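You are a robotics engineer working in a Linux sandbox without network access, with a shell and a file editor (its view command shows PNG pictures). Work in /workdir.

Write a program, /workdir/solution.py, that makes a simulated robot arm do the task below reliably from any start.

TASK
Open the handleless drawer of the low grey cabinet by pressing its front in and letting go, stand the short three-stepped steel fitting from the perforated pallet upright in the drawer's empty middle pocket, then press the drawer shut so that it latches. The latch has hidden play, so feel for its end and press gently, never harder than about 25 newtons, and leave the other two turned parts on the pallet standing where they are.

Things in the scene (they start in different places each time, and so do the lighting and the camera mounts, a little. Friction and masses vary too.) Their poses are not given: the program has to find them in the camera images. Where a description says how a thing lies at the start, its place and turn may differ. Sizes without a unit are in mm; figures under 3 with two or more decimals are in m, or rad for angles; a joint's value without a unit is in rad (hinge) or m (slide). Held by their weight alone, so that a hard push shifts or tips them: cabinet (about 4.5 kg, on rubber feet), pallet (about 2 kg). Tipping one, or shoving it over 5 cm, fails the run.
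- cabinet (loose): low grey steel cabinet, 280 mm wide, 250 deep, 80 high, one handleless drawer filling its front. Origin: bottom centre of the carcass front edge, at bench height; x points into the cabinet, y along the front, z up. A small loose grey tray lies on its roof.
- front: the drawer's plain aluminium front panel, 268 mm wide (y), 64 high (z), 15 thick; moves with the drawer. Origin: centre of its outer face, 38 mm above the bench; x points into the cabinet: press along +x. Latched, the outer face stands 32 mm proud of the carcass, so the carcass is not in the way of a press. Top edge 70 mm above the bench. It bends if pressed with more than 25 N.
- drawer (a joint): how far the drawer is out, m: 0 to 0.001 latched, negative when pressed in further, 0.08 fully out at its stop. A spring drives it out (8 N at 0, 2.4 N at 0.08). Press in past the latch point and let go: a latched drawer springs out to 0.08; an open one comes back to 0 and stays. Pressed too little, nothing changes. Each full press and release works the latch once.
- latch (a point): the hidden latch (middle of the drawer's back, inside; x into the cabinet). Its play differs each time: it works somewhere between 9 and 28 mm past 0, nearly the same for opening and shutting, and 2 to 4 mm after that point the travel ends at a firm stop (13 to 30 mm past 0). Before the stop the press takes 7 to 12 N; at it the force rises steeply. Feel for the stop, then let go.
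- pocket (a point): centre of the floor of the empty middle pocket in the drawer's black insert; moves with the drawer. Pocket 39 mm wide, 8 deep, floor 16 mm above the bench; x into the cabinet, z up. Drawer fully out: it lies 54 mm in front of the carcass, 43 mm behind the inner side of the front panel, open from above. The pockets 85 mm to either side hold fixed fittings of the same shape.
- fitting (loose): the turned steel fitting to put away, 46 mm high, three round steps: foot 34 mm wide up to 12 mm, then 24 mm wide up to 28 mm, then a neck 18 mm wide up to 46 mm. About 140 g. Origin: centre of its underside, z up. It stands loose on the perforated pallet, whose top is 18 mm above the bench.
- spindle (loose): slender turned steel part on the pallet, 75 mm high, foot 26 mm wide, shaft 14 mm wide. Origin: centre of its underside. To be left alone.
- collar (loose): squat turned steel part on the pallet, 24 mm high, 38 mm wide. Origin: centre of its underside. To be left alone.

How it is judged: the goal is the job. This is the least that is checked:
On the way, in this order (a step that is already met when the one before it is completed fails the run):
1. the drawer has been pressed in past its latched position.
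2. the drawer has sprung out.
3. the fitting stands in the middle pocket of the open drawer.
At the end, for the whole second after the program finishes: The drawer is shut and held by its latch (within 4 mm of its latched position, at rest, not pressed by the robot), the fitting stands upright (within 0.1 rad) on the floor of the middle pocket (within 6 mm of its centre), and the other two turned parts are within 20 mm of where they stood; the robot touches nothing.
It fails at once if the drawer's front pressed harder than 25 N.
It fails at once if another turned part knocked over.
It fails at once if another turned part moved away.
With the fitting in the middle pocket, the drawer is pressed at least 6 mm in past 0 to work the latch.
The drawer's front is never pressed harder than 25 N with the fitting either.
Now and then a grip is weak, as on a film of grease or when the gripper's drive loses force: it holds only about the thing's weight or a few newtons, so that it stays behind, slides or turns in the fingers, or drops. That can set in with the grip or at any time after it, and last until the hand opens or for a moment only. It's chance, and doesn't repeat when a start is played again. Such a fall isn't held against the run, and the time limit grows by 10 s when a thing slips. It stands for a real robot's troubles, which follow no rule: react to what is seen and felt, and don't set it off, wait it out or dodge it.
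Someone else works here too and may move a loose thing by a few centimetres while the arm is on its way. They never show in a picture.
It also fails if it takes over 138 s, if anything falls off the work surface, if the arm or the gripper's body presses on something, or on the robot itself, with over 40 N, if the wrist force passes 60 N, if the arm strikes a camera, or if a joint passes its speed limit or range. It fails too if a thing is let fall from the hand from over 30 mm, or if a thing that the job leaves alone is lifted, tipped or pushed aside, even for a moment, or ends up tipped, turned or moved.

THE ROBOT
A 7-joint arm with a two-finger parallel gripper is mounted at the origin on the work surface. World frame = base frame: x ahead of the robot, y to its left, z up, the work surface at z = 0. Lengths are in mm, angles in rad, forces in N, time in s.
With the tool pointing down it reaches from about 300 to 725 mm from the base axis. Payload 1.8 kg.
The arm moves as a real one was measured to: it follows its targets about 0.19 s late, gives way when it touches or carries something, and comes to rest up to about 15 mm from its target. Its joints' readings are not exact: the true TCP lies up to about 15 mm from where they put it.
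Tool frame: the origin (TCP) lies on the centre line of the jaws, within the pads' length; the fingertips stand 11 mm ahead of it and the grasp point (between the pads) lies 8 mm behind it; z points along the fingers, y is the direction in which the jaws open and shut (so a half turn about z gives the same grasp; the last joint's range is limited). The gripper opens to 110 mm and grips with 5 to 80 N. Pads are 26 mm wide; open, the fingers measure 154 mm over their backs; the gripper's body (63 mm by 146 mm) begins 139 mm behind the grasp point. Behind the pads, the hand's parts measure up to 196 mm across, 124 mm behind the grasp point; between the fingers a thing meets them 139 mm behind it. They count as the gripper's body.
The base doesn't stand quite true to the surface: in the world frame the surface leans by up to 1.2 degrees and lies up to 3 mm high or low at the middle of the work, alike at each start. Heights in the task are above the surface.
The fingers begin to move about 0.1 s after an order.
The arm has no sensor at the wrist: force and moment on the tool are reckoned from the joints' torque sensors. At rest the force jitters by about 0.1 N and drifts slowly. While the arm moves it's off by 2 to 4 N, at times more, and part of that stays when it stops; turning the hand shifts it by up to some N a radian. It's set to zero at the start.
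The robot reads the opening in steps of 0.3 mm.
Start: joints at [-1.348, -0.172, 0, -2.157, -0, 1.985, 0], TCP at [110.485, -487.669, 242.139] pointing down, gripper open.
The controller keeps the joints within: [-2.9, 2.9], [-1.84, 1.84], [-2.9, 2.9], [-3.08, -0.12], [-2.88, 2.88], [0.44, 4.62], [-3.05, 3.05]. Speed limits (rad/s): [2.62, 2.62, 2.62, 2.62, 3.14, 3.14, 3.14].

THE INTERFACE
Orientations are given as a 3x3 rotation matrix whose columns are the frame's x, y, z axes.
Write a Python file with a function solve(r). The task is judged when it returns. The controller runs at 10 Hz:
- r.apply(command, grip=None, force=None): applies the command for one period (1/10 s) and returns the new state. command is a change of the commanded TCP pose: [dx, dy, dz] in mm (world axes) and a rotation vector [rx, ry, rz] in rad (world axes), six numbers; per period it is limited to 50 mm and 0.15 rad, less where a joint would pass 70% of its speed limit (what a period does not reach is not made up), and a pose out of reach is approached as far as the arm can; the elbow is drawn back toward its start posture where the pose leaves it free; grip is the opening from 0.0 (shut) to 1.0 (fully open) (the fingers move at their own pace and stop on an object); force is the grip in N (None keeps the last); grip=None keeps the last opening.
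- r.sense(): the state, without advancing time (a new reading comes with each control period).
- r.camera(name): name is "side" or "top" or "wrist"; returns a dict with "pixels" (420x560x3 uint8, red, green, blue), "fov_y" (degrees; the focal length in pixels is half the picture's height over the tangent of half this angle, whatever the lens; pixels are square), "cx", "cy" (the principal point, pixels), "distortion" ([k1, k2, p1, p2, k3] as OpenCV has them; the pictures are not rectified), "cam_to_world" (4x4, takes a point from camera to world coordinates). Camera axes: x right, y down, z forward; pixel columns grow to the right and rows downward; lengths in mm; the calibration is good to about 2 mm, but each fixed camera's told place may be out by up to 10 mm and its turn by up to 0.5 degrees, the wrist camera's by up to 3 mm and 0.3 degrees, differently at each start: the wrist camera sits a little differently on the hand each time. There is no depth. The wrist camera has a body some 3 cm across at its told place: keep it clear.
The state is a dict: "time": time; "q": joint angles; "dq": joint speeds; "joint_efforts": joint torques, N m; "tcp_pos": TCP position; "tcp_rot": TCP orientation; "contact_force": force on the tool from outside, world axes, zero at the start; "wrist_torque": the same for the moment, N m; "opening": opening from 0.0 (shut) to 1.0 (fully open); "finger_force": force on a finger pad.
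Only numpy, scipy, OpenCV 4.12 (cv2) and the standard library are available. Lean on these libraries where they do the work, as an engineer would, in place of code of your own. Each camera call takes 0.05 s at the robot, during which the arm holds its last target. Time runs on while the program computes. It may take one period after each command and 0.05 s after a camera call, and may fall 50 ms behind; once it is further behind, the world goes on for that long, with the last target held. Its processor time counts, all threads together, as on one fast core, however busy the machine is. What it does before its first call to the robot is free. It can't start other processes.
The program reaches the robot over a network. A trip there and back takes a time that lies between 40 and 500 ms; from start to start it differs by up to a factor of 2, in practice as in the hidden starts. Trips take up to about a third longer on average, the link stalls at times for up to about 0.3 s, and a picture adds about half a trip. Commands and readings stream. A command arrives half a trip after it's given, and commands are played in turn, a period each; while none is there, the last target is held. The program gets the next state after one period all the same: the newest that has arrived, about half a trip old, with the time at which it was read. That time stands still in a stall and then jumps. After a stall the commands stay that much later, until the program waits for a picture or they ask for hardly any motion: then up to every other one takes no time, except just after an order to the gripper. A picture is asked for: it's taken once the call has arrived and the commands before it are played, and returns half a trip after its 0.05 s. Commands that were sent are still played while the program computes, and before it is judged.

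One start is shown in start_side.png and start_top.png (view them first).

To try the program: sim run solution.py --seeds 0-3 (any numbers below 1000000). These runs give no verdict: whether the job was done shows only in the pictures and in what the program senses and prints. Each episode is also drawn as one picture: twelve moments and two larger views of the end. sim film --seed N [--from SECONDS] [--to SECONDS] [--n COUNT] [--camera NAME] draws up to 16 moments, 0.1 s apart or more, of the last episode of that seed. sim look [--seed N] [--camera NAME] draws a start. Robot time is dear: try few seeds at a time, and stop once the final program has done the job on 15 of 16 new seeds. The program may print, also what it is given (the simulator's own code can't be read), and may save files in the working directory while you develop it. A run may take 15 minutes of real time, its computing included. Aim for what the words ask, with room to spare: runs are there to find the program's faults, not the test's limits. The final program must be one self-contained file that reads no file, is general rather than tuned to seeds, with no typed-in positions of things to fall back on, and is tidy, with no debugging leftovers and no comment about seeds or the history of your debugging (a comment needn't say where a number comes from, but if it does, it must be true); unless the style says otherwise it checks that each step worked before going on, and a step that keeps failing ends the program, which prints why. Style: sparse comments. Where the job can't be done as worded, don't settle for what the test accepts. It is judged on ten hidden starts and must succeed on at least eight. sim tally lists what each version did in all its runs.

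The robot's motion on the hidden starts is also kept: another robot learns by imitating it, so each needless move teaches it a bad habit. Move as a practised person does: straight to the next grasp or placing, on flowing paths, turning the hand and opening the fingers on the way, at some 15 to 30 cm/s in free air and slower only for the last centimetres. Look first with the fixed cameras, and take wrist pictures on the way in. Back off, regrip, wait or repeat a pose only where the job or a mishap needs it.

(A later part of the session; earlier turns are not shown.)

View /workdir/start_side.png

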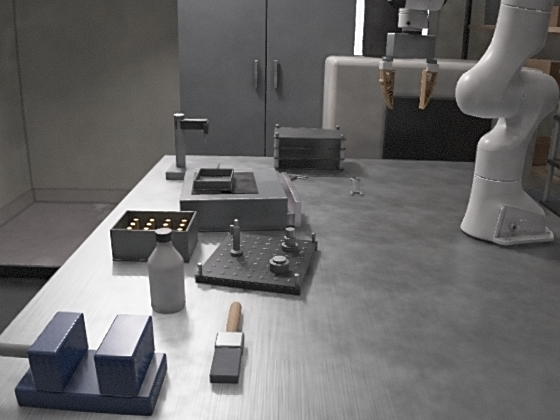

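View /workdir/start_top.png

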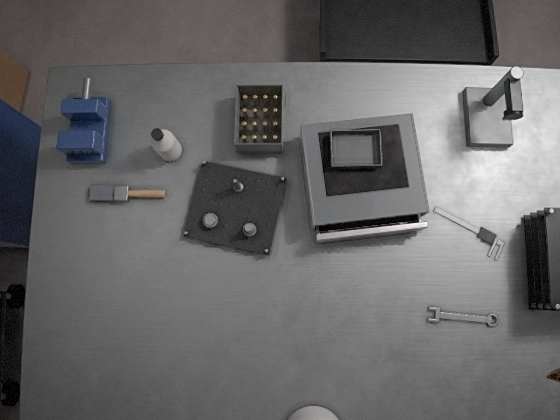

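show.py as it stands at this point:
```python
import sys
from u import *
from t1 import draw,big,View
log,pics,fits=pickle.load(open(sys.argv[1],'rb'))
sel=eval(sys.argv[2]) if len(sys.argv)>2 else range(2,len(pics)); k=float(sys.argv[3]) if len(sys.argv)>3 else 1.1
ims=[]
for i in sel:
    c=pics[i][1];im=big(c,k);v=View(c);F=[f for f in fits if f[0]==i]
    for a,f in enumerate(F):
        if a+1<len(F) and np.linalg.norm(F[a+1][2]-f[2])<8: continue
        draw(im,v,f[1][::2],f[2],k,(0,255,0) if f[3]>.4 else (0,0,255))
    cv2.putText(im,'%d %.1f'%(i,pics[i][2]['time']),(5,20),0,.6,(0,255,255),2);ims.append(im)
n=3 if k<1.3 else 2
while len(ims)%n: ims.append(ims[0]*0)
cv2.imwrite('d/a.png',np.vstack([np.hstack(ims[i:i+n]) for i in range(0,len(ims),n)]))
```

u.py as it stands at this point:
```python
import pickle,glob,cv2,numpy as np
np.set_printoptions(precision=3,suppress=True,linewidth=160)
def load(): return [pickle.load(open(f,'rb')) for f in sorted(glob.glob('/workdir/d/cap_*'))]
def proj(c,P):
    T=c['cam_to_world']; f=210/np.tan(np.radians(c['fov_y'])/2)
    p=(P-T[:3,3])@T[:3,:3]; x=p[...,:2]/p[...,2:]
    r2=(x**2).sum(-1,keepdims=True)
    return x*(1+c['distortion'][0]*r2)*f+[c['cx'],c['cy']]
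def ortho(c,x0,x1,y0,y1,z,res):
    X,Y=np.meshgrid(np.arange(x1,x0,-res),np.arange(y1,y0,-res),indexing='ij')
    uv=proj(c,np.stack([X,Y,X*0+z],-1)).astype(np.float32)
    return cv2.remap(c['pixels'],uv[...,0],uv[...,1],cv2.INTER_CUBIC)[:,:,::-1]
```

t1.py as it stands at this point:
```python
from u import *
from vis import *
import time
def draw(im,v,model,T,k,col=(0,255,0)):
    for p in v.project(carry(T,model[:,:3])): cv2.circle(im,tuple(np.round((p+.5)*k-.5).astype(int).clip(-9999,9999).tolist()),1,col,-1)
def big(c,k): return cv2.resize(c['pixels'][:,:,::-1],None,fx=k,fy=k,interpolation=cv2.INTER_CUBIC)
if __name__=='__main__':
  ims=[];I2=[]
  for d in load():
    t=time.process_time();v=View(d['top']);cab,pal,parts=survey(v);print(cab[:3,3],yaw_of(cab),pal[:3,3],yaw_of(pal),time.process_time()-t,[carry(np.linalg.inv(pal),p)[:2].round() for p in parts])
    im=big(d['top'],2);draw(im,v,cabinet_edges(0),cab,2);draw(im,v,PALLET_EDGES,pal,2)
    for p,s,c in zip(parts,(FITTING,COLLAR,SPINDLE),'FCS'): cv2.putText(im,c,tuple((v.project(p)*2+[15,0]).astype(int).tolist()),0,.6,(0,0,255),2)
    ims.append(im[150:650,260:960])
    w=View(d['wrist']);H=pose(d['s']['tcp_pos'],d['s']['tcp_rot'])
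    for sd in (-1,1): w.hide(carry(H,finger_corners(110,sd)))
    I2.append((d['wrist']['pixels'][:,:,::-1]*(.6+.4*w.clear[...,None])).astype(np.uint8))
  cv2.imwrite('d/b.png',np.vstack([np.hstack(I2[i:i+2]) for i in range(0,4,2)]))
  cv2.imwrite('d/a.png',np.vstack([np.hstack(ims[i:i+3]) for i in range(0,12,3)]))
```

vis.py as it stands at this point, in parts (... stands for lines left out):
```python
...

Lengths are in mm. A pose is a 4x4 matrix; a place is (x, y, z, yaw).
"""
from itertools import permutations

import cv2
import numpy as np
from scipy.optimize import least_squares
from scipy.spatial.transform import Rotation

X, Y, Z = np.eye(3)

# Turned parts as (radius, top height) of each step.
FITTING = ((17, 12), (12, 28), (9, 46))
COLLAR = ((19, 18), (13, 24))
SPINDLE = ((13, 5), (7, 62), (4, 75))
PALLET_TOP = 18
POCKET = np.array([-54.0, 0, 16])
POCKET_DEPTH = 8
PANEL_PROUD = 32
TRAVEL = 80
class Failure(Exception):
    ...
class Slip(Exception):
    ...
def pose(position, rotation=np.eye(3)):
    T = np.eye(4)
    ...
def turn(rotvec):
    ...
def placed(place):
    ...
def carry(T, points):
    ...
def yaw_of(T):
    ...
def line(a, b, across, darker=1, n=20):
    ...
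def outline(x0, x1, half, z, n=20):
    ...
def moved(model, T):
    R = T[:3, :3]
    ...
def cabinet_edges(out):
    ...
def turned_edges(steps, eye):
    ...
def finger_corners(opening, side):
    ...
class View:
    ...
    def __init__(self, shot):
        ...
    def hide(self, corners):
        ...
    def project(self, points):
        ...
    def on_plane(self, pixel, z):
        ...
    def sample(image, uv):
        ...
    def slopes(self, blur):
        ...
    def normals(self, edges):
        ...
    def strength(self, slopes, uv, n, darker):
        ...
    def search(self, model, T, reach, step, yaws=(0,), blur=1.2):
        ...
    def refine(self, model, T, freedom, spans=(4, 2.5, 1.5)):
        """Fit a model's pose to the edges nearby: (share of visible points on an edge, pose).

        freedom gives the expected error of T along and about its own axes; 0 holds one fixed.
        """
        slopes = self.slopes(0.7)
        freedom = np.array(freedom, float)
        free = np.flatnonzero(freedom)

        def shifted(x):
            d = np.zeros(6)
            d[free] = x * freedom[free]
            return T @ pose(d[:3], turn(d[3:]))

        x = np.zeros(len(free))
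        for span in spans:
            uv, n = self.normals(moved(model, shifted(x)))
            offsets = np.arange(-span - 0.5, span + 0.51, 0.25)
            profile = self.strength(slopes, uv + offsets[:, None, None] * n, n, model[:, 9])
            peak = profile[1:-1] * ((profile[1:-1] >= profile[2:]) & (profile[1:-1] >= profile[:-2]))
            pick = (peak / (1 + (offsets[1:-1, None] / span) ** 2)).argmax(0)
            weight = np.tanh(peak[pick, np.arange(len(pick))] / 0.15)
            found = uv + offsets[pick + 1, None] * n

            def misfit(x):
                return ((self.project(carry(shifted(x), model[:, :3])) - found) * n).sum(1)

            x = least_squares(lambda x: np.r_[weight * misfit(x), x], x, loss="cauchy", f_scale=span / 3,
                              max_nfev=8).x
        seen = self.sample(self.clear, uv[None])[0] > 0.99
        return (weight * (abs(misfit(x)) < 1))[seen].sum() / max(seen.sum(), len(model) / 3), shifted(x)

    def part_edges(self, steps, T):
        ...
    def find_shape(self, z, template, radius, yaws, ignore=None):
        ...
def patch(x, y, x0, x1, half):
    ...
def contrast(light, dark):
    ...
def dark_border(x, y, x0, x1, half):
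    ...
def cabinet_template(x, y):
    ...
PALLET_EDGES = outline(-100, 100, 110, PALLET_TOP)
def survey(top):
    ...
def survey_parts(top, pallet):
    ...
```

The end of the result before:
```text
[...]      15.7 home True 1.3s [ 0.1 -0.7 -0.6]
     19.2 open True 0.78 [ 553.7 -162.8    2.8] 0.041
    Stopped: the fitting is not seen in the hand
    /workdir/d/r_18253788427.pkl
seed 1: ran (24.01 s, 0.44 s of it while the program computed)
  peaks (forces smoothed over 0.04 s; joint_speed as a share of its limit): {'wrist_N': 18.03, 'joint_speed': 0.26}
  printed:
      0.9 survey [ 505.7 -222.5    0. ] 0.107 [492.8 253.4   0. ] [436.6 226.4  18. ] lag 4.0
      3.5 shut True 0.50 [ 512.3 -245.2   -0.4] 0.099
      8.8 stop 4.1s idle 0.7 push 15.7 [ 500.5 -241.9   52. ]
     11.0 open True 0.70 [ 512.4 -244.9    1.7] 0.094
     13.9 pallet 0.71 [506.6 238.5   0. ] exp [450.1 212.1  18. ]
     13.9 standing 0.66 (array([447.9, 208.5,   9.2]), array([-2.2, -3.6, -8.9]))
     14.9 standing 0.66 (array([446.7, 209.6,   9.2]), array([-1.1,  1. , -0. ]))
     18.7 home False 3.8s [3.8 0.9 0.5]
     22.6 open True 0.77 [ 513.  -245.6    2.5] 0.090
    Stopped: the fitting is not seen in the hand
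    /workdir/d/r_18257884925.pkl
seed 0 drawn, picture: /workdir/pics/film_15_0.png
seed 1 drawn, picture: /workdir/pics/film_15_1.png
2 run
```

```bash
cd /workdir; python show.py d/r_18253788427.pkl; mv d/a.png d/b.png; python show.py d/r_18257884925.pkl; python -c "
import cv2,numpy as np
cv2.imwrite('d/a.png',np.vstack([cv2.imread('d/b.png'),cv2.imread('d/a.png')]))"
cat > lg.py <<'E'
import sys
from u import *
log,pics,fits=pickle.load(open(sys.argv[1],'rb'));a,b=map(float,sys.argv[2:4])
p=np.array([110.579,-487.99,242.6])
for t,c,g,s in log:
    p=p+c[:3]
    if a<=s['time']<=b: print(t[:5],'%.2f'%s['time'],p.round(1),s['tcp_pos'].round(1),s['contact_force'].round(1),'%.1f %.1f'%(s['opening']*110,s['finger_force']),g)
E
python lg.py d/r_18257884925.pkl 14 20.5
```

View /workdir/d/a.png

```text
move 14.03 [437.5 225.  130.7] [434.2 227.5 132.6] [ 1.2  6.4 -1.1] 54.0 0.0 None
move 14.12 [439.7 221.5 120.1] [434.6 226.9 132.6] [ 1.1  6.8 -0.5] 54.0 0.0 None
move 14.22 [442.6 217.  106.6] [434.7 226.7 132.6] [ 1.4  7.  -0.5] 54.0 0.0 None
move 14.32 [445.3 212.6  93.4] [434.8 226.5 132.4] [ 1.   7.1 -0.3] 54.0 0.0 None
move 14.43 [447.3 209.4  83.9] [434.7 225.  130.8] [ 1.1  7.5 -0.1] 54.0 0.0 None
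move 14.53 [447.9 208.5  81.2] [435.5 221.6 125.8] [0.4 7.5 0.7] 54.0 0.0 None
home_ 15.04 [448.  208.8  79.9] [444.5 207.7  79.6] [1.3 5.1 0.1] 54.0 0.0 None
home_ 15.14 [448.5 209.   76.9] [444.3 208.7  79.4] [1.2 4.1 1.1] 54.0 0.0 None
home_ 15.24 [449.1 209.1  71.6] [444.1 209.5  79.5] [1.4 4.6 0.1] 54.0 0.0 None
home_ 15.34 [449.8 209.   64.9] [444.1 209.8  79.5] [ 1.4  4.5 -0.3] 54.0 0.0 None
home_ 15.44 [450.3 208.9  57.3] [444.5 209.8  79.5] [1.7 4.6 0.2] 54.0 0.0 None
home_ 15.54 [450.4 208.9  49.5] [445.4 209.6  79.2] [ 1.2  4.7 -0.3] 54.0 0.0 None
home_ 15.64 [450.2 208.8  42. ] [446.7 209.7  77. ] [ 0.2  4.5 -0.1] 54.0 0.0 None
home_ 15.74 [449.8 208.9  36.1] [447.7 209.6  72. ] [0.  6.5 0.8] 54.0 0.0 None
home_ 15.84 [449.4 208.9  33.1] [448.1 209.3  64.8] [0.3 5.9 0.2] 54.0 0.0 None
home_ 15.94 [449.1 209.   32.2] [448.2 209.   56.4] [0.9 5.8 1. ] 54.0 0.0 None
home_ 16.04 [448.9 209.2  32.1] [448.  208.9  48.1] [-0.2  5.1  1.6] 54.0 0.0 None
home_ 16.14 [448.9 209.3  32.7] [447.6 208.9  40.8] [1.8 4.3 0.6] 54.0 0.0 None
home_ 16.24 [448.9 209.4  33.9] [447.  209.2  35.7] [1.1 5.8 1.3] 54.0 0.0 None
home_ 16.34 [449.  209.4  35.2] [446.8 209.5  33.1] [1.4 5.8 1. ] 54.0 0.0 None
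home_ 16.44 [449.1 209.2  36.4] [446.7 209.6  32.6] [1.1 5.4 1.3] 54.0 0.0 None
home_ 16.54 [449.1 209.2  37.1] [446.8 209.8  32.5] [1.  5.7 1.2] 54.0 0.0 None
home_ 16.64 [449.  209.1  37.8] [446.7 209.7  32.4] [0.9 5.9 1.4] 54.0 0.0 None
home_ 16.74 [449.  209.2  38.6] [446.8 209.5  32.3] [0.7 5.8 1.6] 54.0 0.0 None
home_ 16.84 [449.  209.2  39.5] [446.8 209.2  32.2] [0.6 5.9 1.4] 54.0 0.0 None
home_ 16.94 [449.  209.4  40.6] [446.9 208.9  32.1] [0.5 5.9 1.2] 54.0 0.0 None
home_ 17.04 [449.  209.6  41.6] [447.  208.7  32. ] [0.4 5.8 1.4] 54.0 0.0 None
home_ 17.14 [448.9 209.8  42.5] [447.1 208.5  32.1] [0.2 6.2 1.4] 54.0 0.0 None
home_ 17.24 [448.8 209.9  43.4] [447.4 208.5  32.5] [0.2 6.6 0.9] 54.0 0.0 None
home_ 17.34 [448.6 210.1  44.1] [447.8 208.6  33.3] [ 0.6  6.  -0.3] 54.0 0.0 None
home_ 17.44 [448.3 210.2  44.6] [448.4 208.8  34.3] [ 0.8  6.  -0.2] 54.0 0.0 None
home_ 17.54 [447.9 210.2  44.9] [449.  209.   35.3] [ 0.6  5.9 -0.3] 54.0 0.0 None
home_ 17.64 [447.4 210.3  45.1] [449.5 209.3  36.2] [ 0.7  6.3 -0.6] 54.0 0.0 None
home_ 17.74 [446.9 210.2  45.2] [449.9 209.4  36.9] [ 0.7  6.9 -1. ] 54.0 0.0 None
home_ 17.84 [446.3 210.2  45.2] [450.2 209.6  37.5] [ 0.9  7.4 -0.2] 54.0 0.0 None
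home_ 17.94 [445.7 210.2  45.2] [450.4 209.8  37.9] [ 0.6  7.1 -0.3] 54.0 0.0 None
home_ 18.04 [445.1 210.1  45.1] [450.5 209.9  38.2] [ 0.3  7.1 -0.6] 54.0 0.0 None
home_ 18.14 [444.5 210.   45. ] [450.6 210.   38.4] [ 0.6  6.6 -0.4] 54.0 0.0 None
home_ 18.24 [443.9 209.9  45. ] [450.6 210.1  38.5] [ 0.6  6.2 -0.1] 54.0 0.0 None
home_ 18.34 [443.3 209.8  44.9] [450.6 210.2  38.5] [ 0.6  6.1 -0. ] 54.0 0.0 None
home_ 18.44 [442.8 209.7  44.9] [450.6 210.2  38.6] [ 0.3  6.1 -0. ] 54.0 0.0 None
home_ 18.54 [442.2 209.6  44.8] [450.6 210.3  38.6] [ 0.3  6.1 -0.1] 54.0 0.0 None
home_ 18.64 [441.6 209.5  44.7] [450.6 210.4  38.7] [ 0.5  6.  -0.1] 54.0 0.0 None
home_ 18.74 [441.  209.3  44.6] [450.6 210.4  38.7] [ 0.7  5.7 -0.2] 54.0 0.0 None
home_ 18.84 [441.  209.3  44.6] [450.5 210.4  38.7] [ 0.7  5.6 -0.1] 54.0 0.0 0.0
home_ 18.94 [441.  209.3  44.6] [450.2 210.3  38.7] [ 1.   5.1 -0. ] 54.0 0.0 0.0
home_ 19.04 [441.  209.3  44.6] [449.6 210.   38.6] [ 1.5  4.8 -0.1] 54.0 0.0 0.0
home_ 19.14 [441.  209.3  44.6] [449.  209.7  38.5] [1.4 4.8 0.2] 42.4 0.0 0.0
home_ 19.24 [441.  209.3  44.6] [449.2 209.8  39.4] [ 2.4  4.2 -0. ] 19.7 48.3 0.0
home_ 19.34 [441.  209.3  44.6] [448.7 209.6  39.5] [ 2.9  5.5 -1.4] 19.7 48.3 0.0
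move 19.44 [441.  209.3  51. ] [447.9 209.1  38.9] [ 3.1  4.8 -0.7] 19.7 48.4 None
move 19.54 [441.  209.3  67.1] [447.9 209.1  38.9] [ 2.8  4.8 -0.5] 19.7 48.4 None
move 19.64 [441.  209.3  88.4] [447.9 209.1  38.9] [ 2.7  4.8 -0.3] 19.7 48.4 None
move 19.74 [441.  208.6 110.5] [448.  209.1  39.1] [ 2.5  4.4 -2. ] 19.7 48.3 None
move 19.84 [441.2 203.6 128.8] [448.2 208.8  41. ] [ 2.3  4.3 -3.4] 19.7 48.3 None
move 19.94 [441.6 194.  138.8] [446.9 207.4  48.5] [ 2.3  5.2 -3.1] 19.7 48.3 None
move 20.04 [442.2 180.3 139.5] [446.5 206.1  64.1] [ 0.9  5.7 -4.4] 19.7 48.3 None
move 20.14 [443.  163.1 139.5] [447.7 204.9  86.2] [ 1.3  8.  -2.5] 19.7 48.3 None
move 20.24 [443.8 142.6 139.4] [449.4 201.8 109. ] [ 0.9  6.5 -2.2] 19.7 48.3 None
move 20.34 [444.8 119.5 139.3] [450.3 195.1 126.5] [ 1.   8.3 -1.4] 19.7 48.3 None
move 20.44 [445.9  94.  139.2] [451.6 184.9 136. ] [ 2.4  7.2 -0.6] 19.7 48.3 None
```

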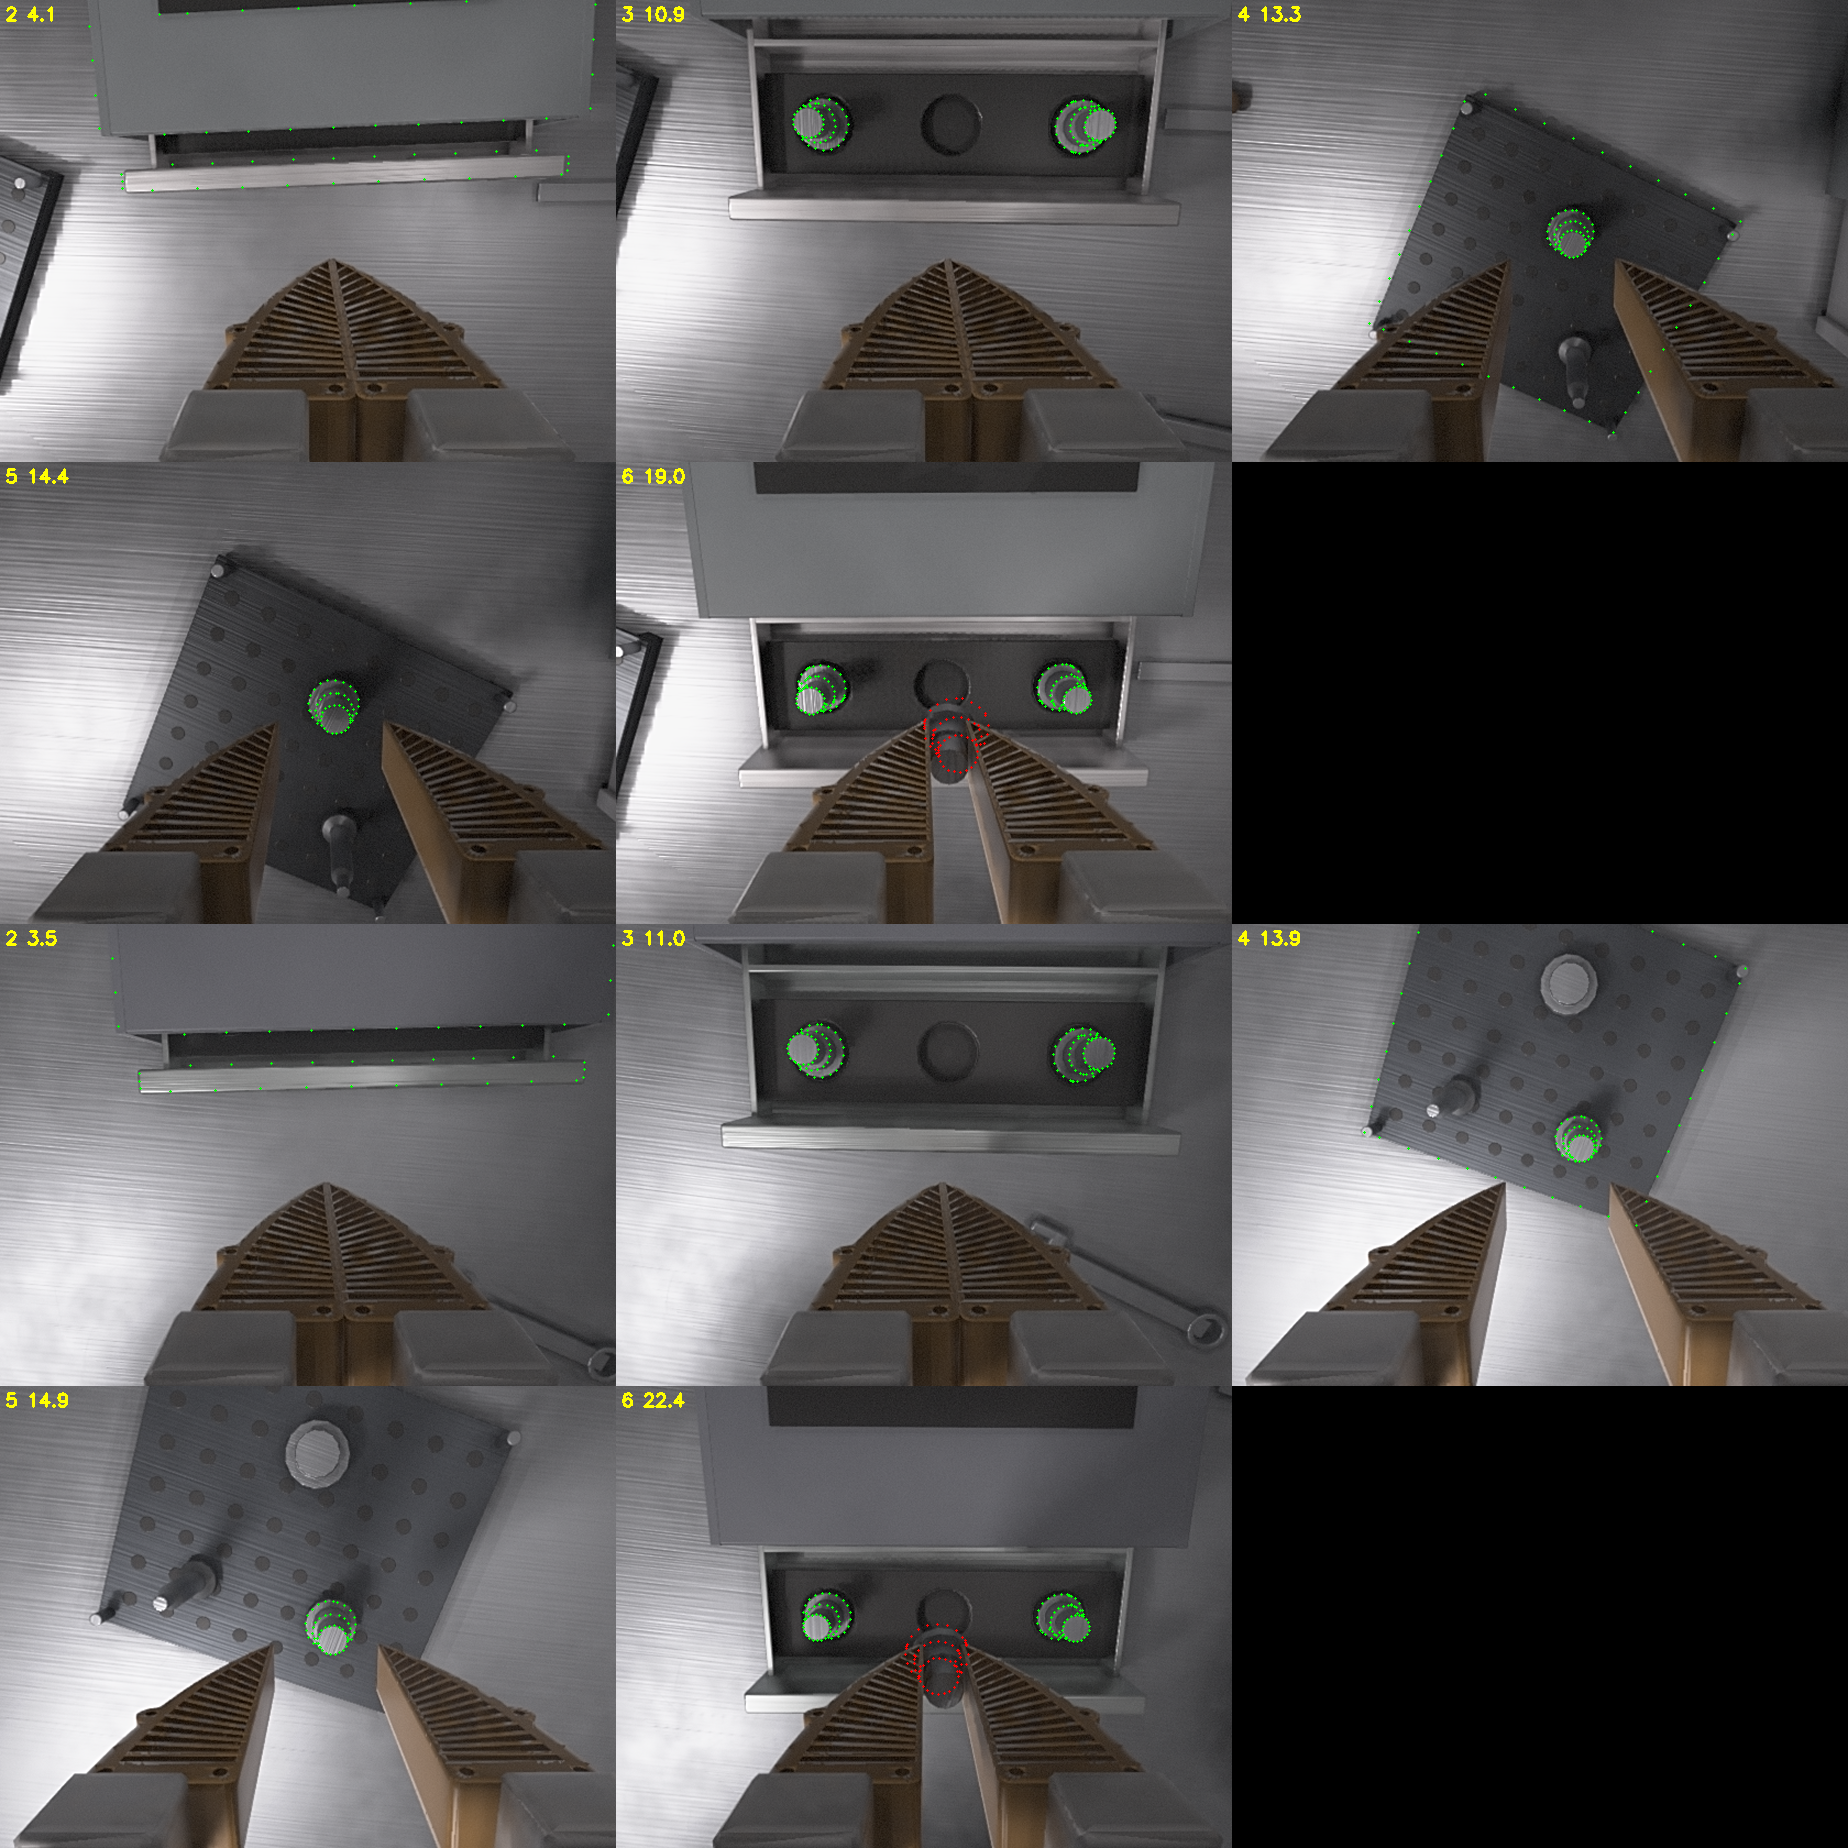

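```bash
cd /workdir; python - <<'E'
from u import *
from t1 import *
ims=[]
for f in ('d/r_18253788427.pkl','d/r_18257884925.pkl'):
    log,pics,fits=pickle.load(open(f,'rb'))
    def z(i,x,y,g=1.6):
        return np.clip(cv2.resize(pics[i][1]['pixels'][y-50:y+50,x-50:x+50,::-1],None,fx=6,fy=6,interpolation=cv2.INTER_CUBIC)*g,0,255).astype(np.uint8)
    ims.append(np.hstack([z(6,300,250,2),z(2,150,140,1),z(4,420,200 if '537' in f else 60,1.5)]))
    print([ (round(p[2]['time'],2)) for p in pics])
    # impulse response
    V=np.array([l[1][:3] for l in log]);M=np.diff([l[3]['tcp_pos'] for l in log],axis=0);t=np.array([l[3]['time'] for l in log])
    A=[];b=[]
    for k in range(14,len(M)):
        if abs(t[k+1]-t[k-12]-1.3)<.05:
            for a in range(3): A.append(V[k-12:k+2,a][::-1]);b.append(M[k,a])
    A=np.array(A);h=np.linalg.solve(A.T@A+30*np.eye(14),A.T@b);print(h.round(2),h.sum(),h@np.arange(14)/h.sum())
    print([round(l[3]['opening']*110,1) for l in log[-30::5]])
cv2.imwrite('d/a.png',np.vstack(ims))
E
```

View /workdir/d/a.png

```text
[0.35, 0.83, 4.14, 10.89, 13.28, 14.38, 18.97]
[ 0.07 -0.09  0.06 -0.01  0.21  0.27  0.25  0.33  0.08 -0.08 -0.08 -0.09  0.09 -0.01] 0.9734801448873783 4.973153643749751
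[54.0, 53.5, 19.5, 19.5, 19.5, 19.5]
[0.29, 0.69, 3.48, 10.96, 13.87, 14.94, 22.45]
[ 0.03 -0.06  0.01  0.14  0.26  0.3   0.27  0.14 -0.01 -0.09 -0.06 -0.02  0.03  0.02] 0.9639647376077257 4.586710390414118
[42.4, 19.7, 19.7, 19.7, 19.7, 19.7]
```

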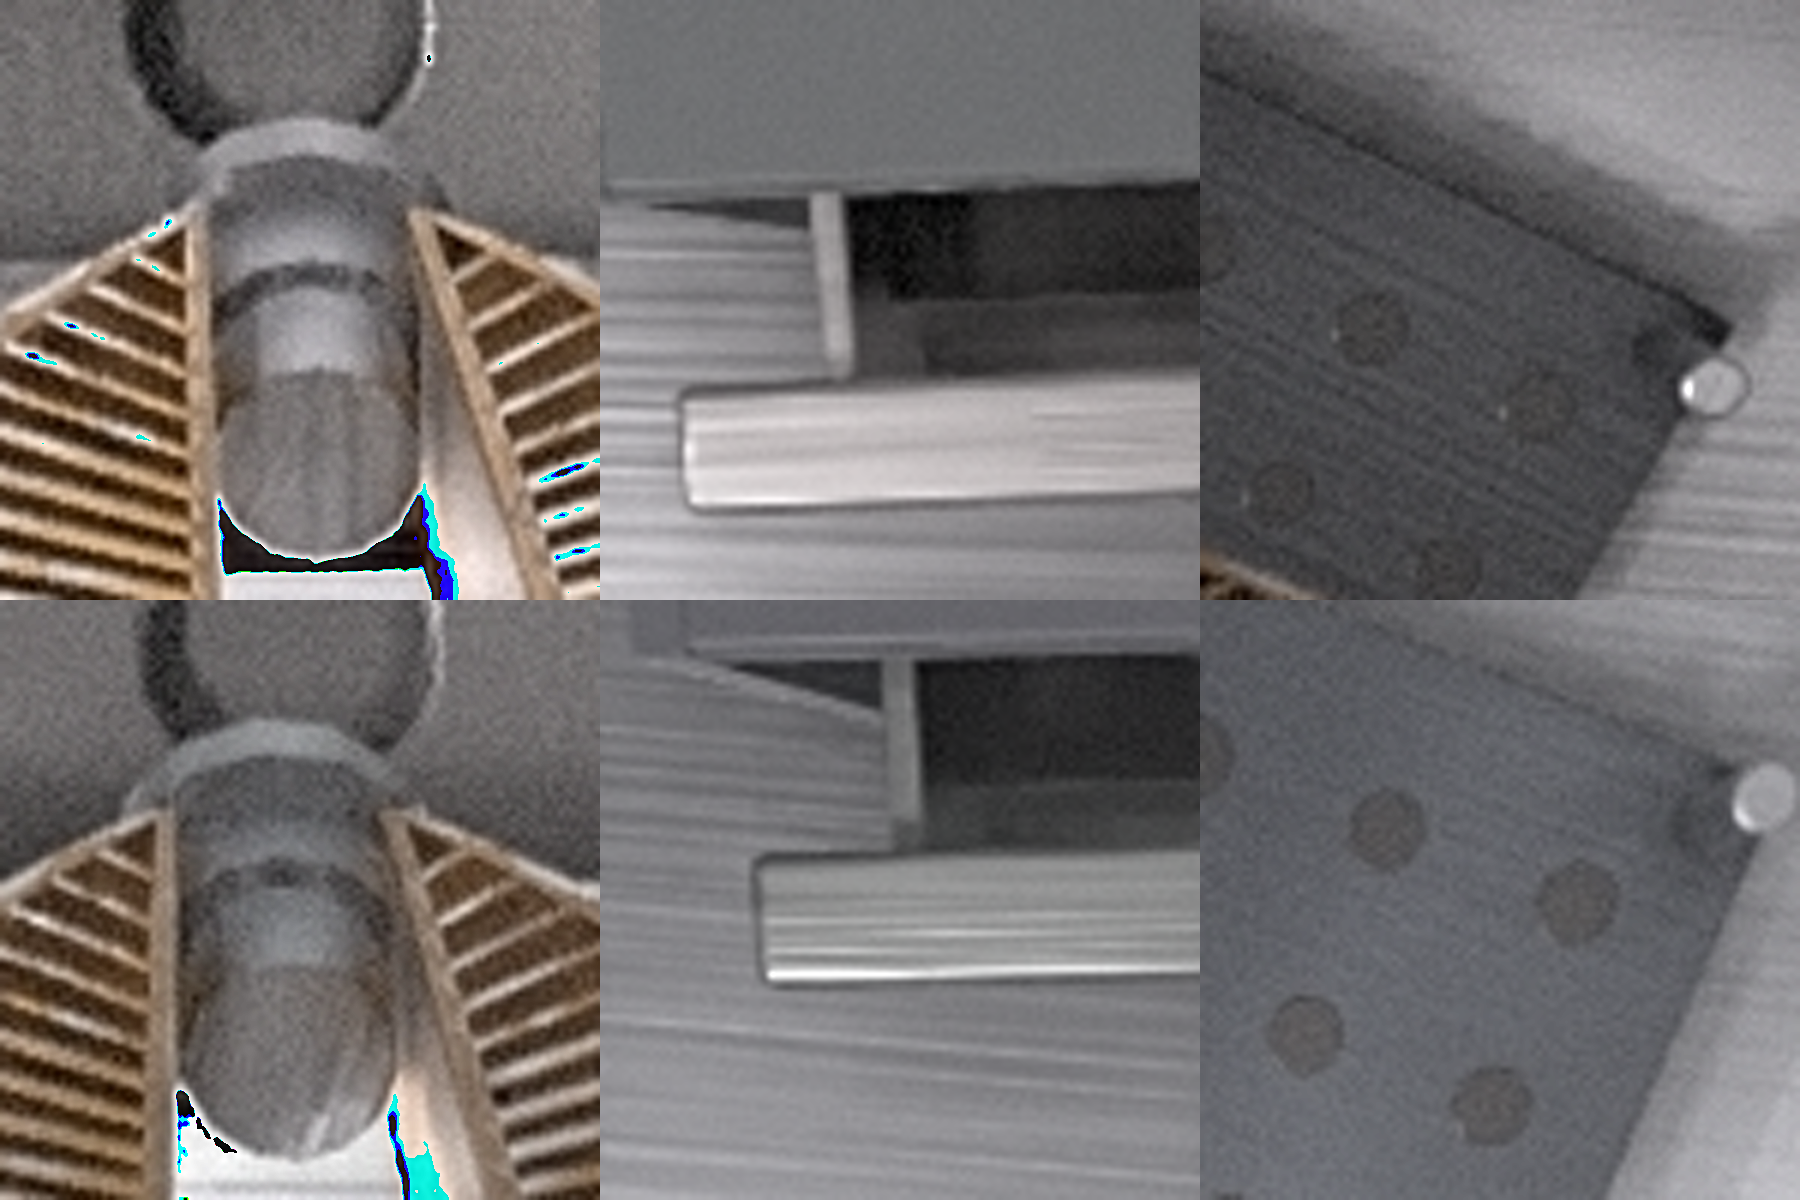

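```bash
cd /workdir; python - <<'E'
s=open('vis.py').read()
a=s.index("            x = least_squares");b=s.index("        seen = self.sample")
s=s[:a]+'''            error = misfit(x)
            J = np.stack([(misfit(x + 0.01 * e) - error) / 0.01 for e in np.eye(len(x))], 1)
            change = np.zeros(len(x))
            for scale in np.geomspace(span, max(span / 4, 0.4), 6):
                w = weight / (1 + ((error + J @ change) / scale) ** 2) ** 2
                change = -np.linalg.solve(J.T * w @ J + np.eye(len(x)), J.T * w @ error + x)
            x = x + change
'''+s[b:]
s=s.replace("from scipy.optimize import least_squares\n","").replace("face + 15","face + 12").replace("face + 13","face + 10")
s=s.replace("pick = (peak / (1 + (offsets[1:-1, None] / span) ** 2))","pick = (np.tanh(peak / 0.3) / (1 + (offsets[1:-1, None] / span) ** 2))").replace("/ 0.15)","/ 0.1)")
open('vis.py','w').write(s)
E
python - <<'E'
from u import *
from t1 import *
ims=[]
for f in ('d/r_18253788427.pkl','d/r_18257884925.pkl'):
    log,pics,fits=pickle.load(open(f,'rb'))
    T=[x for x in fits if x[0]==4][0][2];F=[x for x in fits if x[0]==4][1][2]
    for i in (4,5):
        v=View(pics[i][1]);q,P=v.refine(PALLET_EDGES,T,(5,5,8,0,0,.05),(7,3,1.5,1.5));q2,G=v.refine(v.part_edges(FITTING,F),F,(3,3,50,0,0,0),(2.5,1.5,1.5));print(q,P[:3,3],q2,G[:3,3])
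        gx,gy=np.meshgrid(np.arange(120,-120,-.33),np.arange(120,-120,-.33),indexing='ij')
        im=v.sample(pics[i][1]['pixels'][:,:,::-1].copy(),v.project(carry(P,np.stack([gx,gy,gx*0+18],-1))))
        im=cv2.convertScaleAbs(im,alpha=1.8)
        for x in np.arange(-75,76,25):
            for y in np.arange(-87.5,88,25): cv2.circle(im,(int((120-y)/.33),int((120-x)/.33)),2,(0,0,255),-1)
        ims.append(im)
cv2.imwrite('d/a.png',np.vstack([np.hstack(ims[:2]),np.hstack(ims[2:])]))
E
```

View /workdir/d/a.png

```text
0.6020869853252766 [473.546 187.341  -1.025] 0.6231023687519068 [510.688 173.075  14.107]
0.5615314315366872 [473.274 187.736  -1.028] 0.6061457840066197 [511.234 173.494  17.154]
0.7522094316229277 [506.628 238.524   0.112] 0.702223122125758 [447.69  208.366   7.995]
0.6726869374101809 [506.514 239.144  -0.877] 0.7240746979268309 [447.021 209.492   9.802]
```

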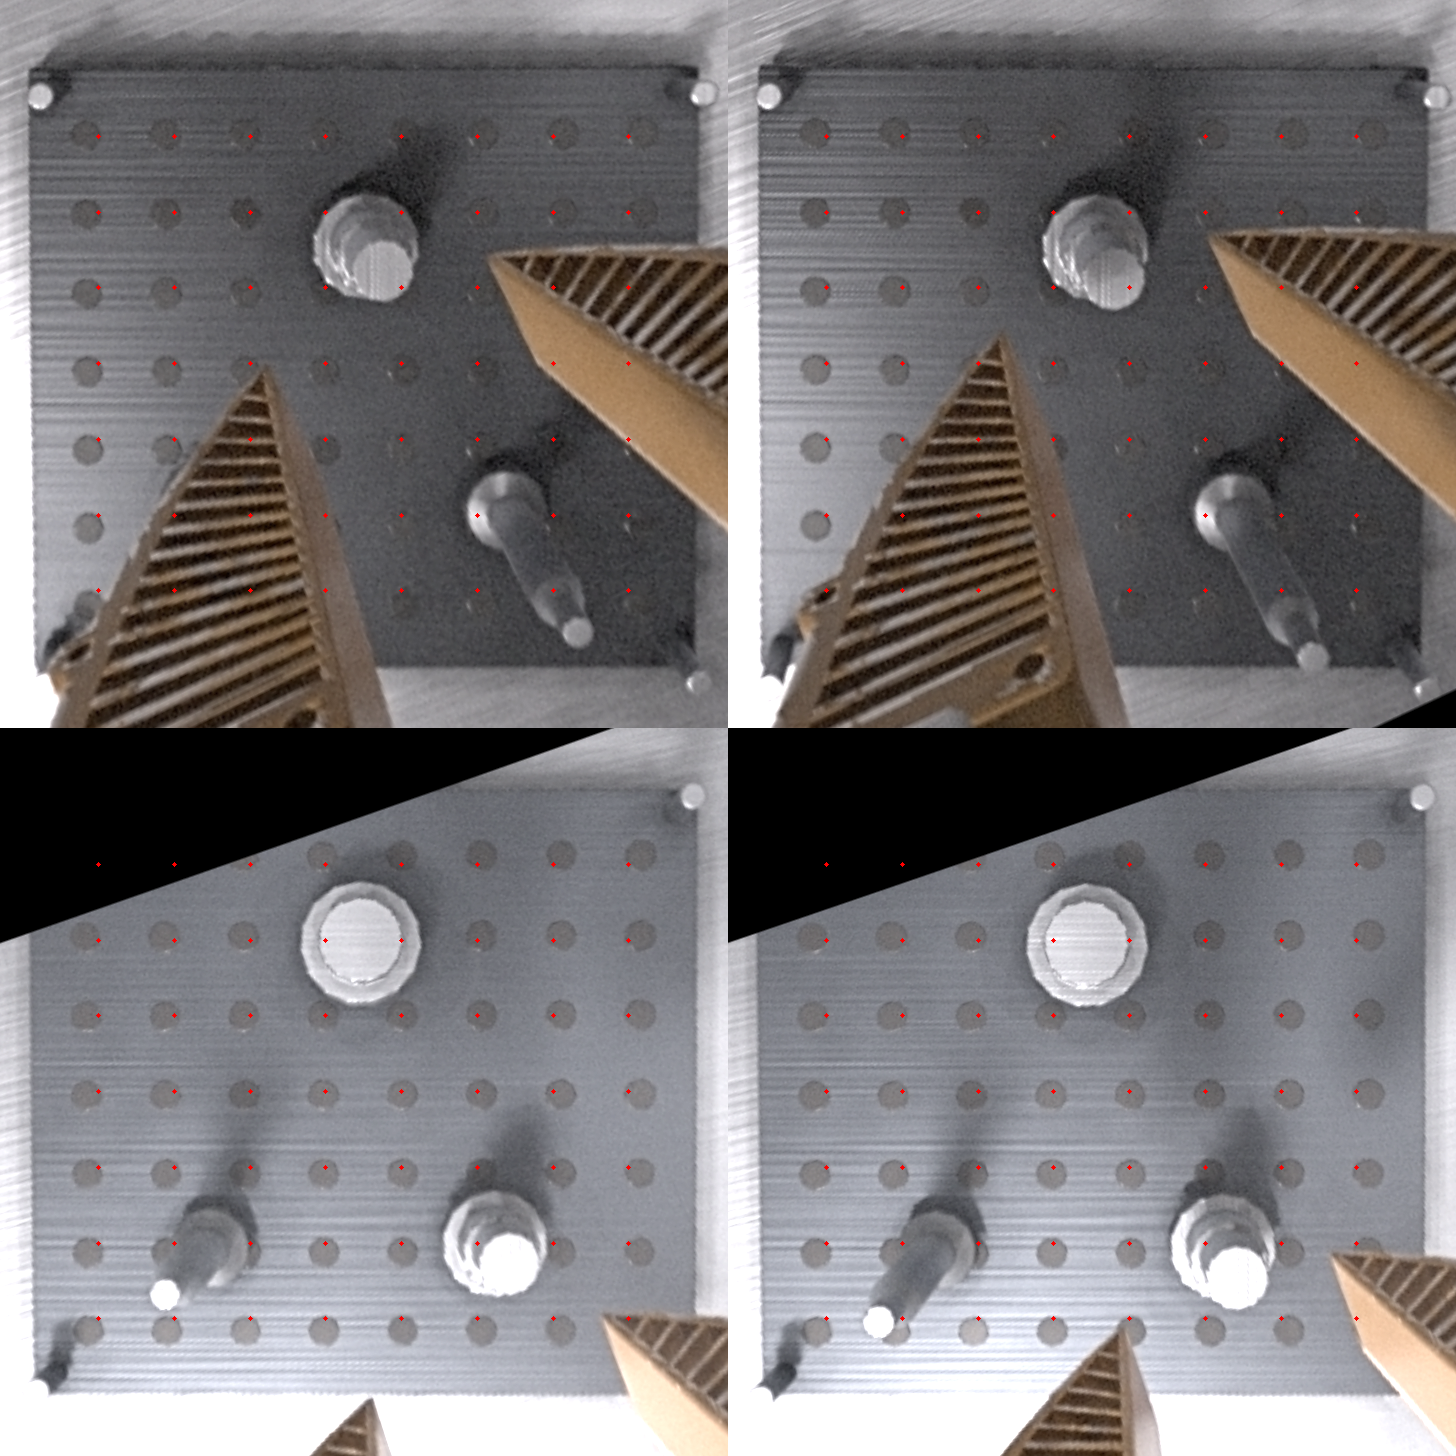

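```bash
cd /workdir; python - <<'E'
from u import *
from t1 import *
D=load()
def fe(p,op=110):
    tip,rear,front,t0,t1=p;E=[]
    for s in(-1,1):
        h=op/2
        E+=[line((-9,s*h,tip),(9,s*h,tip),-Z,0,14),line((-rear,s*h,6),(-rear-1*0,s*h,-70),X,0,20),line((front,s*(h+t0),5),(front,s*(h+t1),-40),s*Y,0,20)]
    return np.vstack(E)
p=np.array([11,12.5,12.5,3.5,19.])
for it in range(3):
  res=[];offs=[]
  for d in D:
    v=View(d['wrist']);H=pose(d['s']['tcp_pos'],d['s']['tcp_rot']);M=fe(p)
    _,T=v.search(M,H,4,.5,blur=1.2);q,T=v.refine(M,T,(2,2,2,0,0,0),(4,2.5,1.5))
    offs.append(np.r_[(np.linalg.inv(H)@T)[:3,3],q])
    uv,n=v.normals(moved(M,T));o=np.arange(-4,4.1,.1);pr=v.strength(v.slopes(.7),uv+o[:,None,None]*n,n,M[:,9]);res.append(o[pr.argmax(0)])
  print(np.array(offs).round(2));print(np.median(res,0).reshape(2,-1).round(1));break
ims=[]
for d in D[:4]:
    v=View(d['wrist']);H=pose(d['s']['tcp_pos'],d['s']['tcp_rot']);M=fe(p)
    _,T=v.search(M,H,4,.5,blur=1.2);q,T=v.refine(M,T,(2,2,2,0,0,0),(4,2.5,1.5))
    im=big(d['wrist'],3);draw(im,v,M,T,3);ims.append(im[660:1160,200:])
cv2.imwrite('d/a.png',np.vstack(ims[:3]))
E
```

View /workdir/d/a.png

```text
[[-0.31 -2.83 -1.85  0.77]
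 [-0.63  0.72  0.37  0.73]
 [-0.97  0.28 -1.17  0.78]
 [ 1.57 -0.85 -0.11  0.68]
 [ 3.15  0.46 -0.89  0.75]
 [ 1.11 -0.12 -0.77  0.62]
 [ 0.74  0.03 -2.78  0.72]
 [ 1.15 -1.05 -1.86  0.75]
 [ 1.15  1.09 -1.25  0.68]
 [-0.12 -0.83 -0.5   0.75]
 [-0.54 -2.72  0.    0.83]
 [-1.02  0.26 -1.98  0.73]]
[[ 0.1  0.4  0.3  0.7  0.6  0.4  0.3  0.2  0.1  0.3  1.1  1.5  0.9  0.7 -0.2  0.2  0.   0.2  0.  -0.3  0.1 -0.1 -0.1 -0.1  0.  -0.   0.  -0.  -0.1 -0.3 -0.2
  -0.1 -0.2 -0.1 -1.1 -1.2 -0.8  0.1  0.  -0.4 -0.1  0.9  0.7  0.4  0.7 -0.6  0.3  2.3 -1.9  0.4  0.6 -1.1  0.4 -2.1]
 [-0.1  0.1 -0.   0.  -0.2  0.1  0.   0.1  0.1  0.1  0.  -0.   1.   0.6 -0.2 -0.2 -0.2 -0.2 -0.4 -0.1 -0.  -0.2 -0.1 -0.2 -0.2  0.  -0.  -0.1  0.  -0.   0.
  -0.2  0.1  0.  -1.1 -1.1 -0.8  0.2  0.1 -0.2  0.3  0.7  0.2  0.4  0.8  2.   0.6  1.   1.7  0.8  1.3 -1.1  0.8  1.3]]
```

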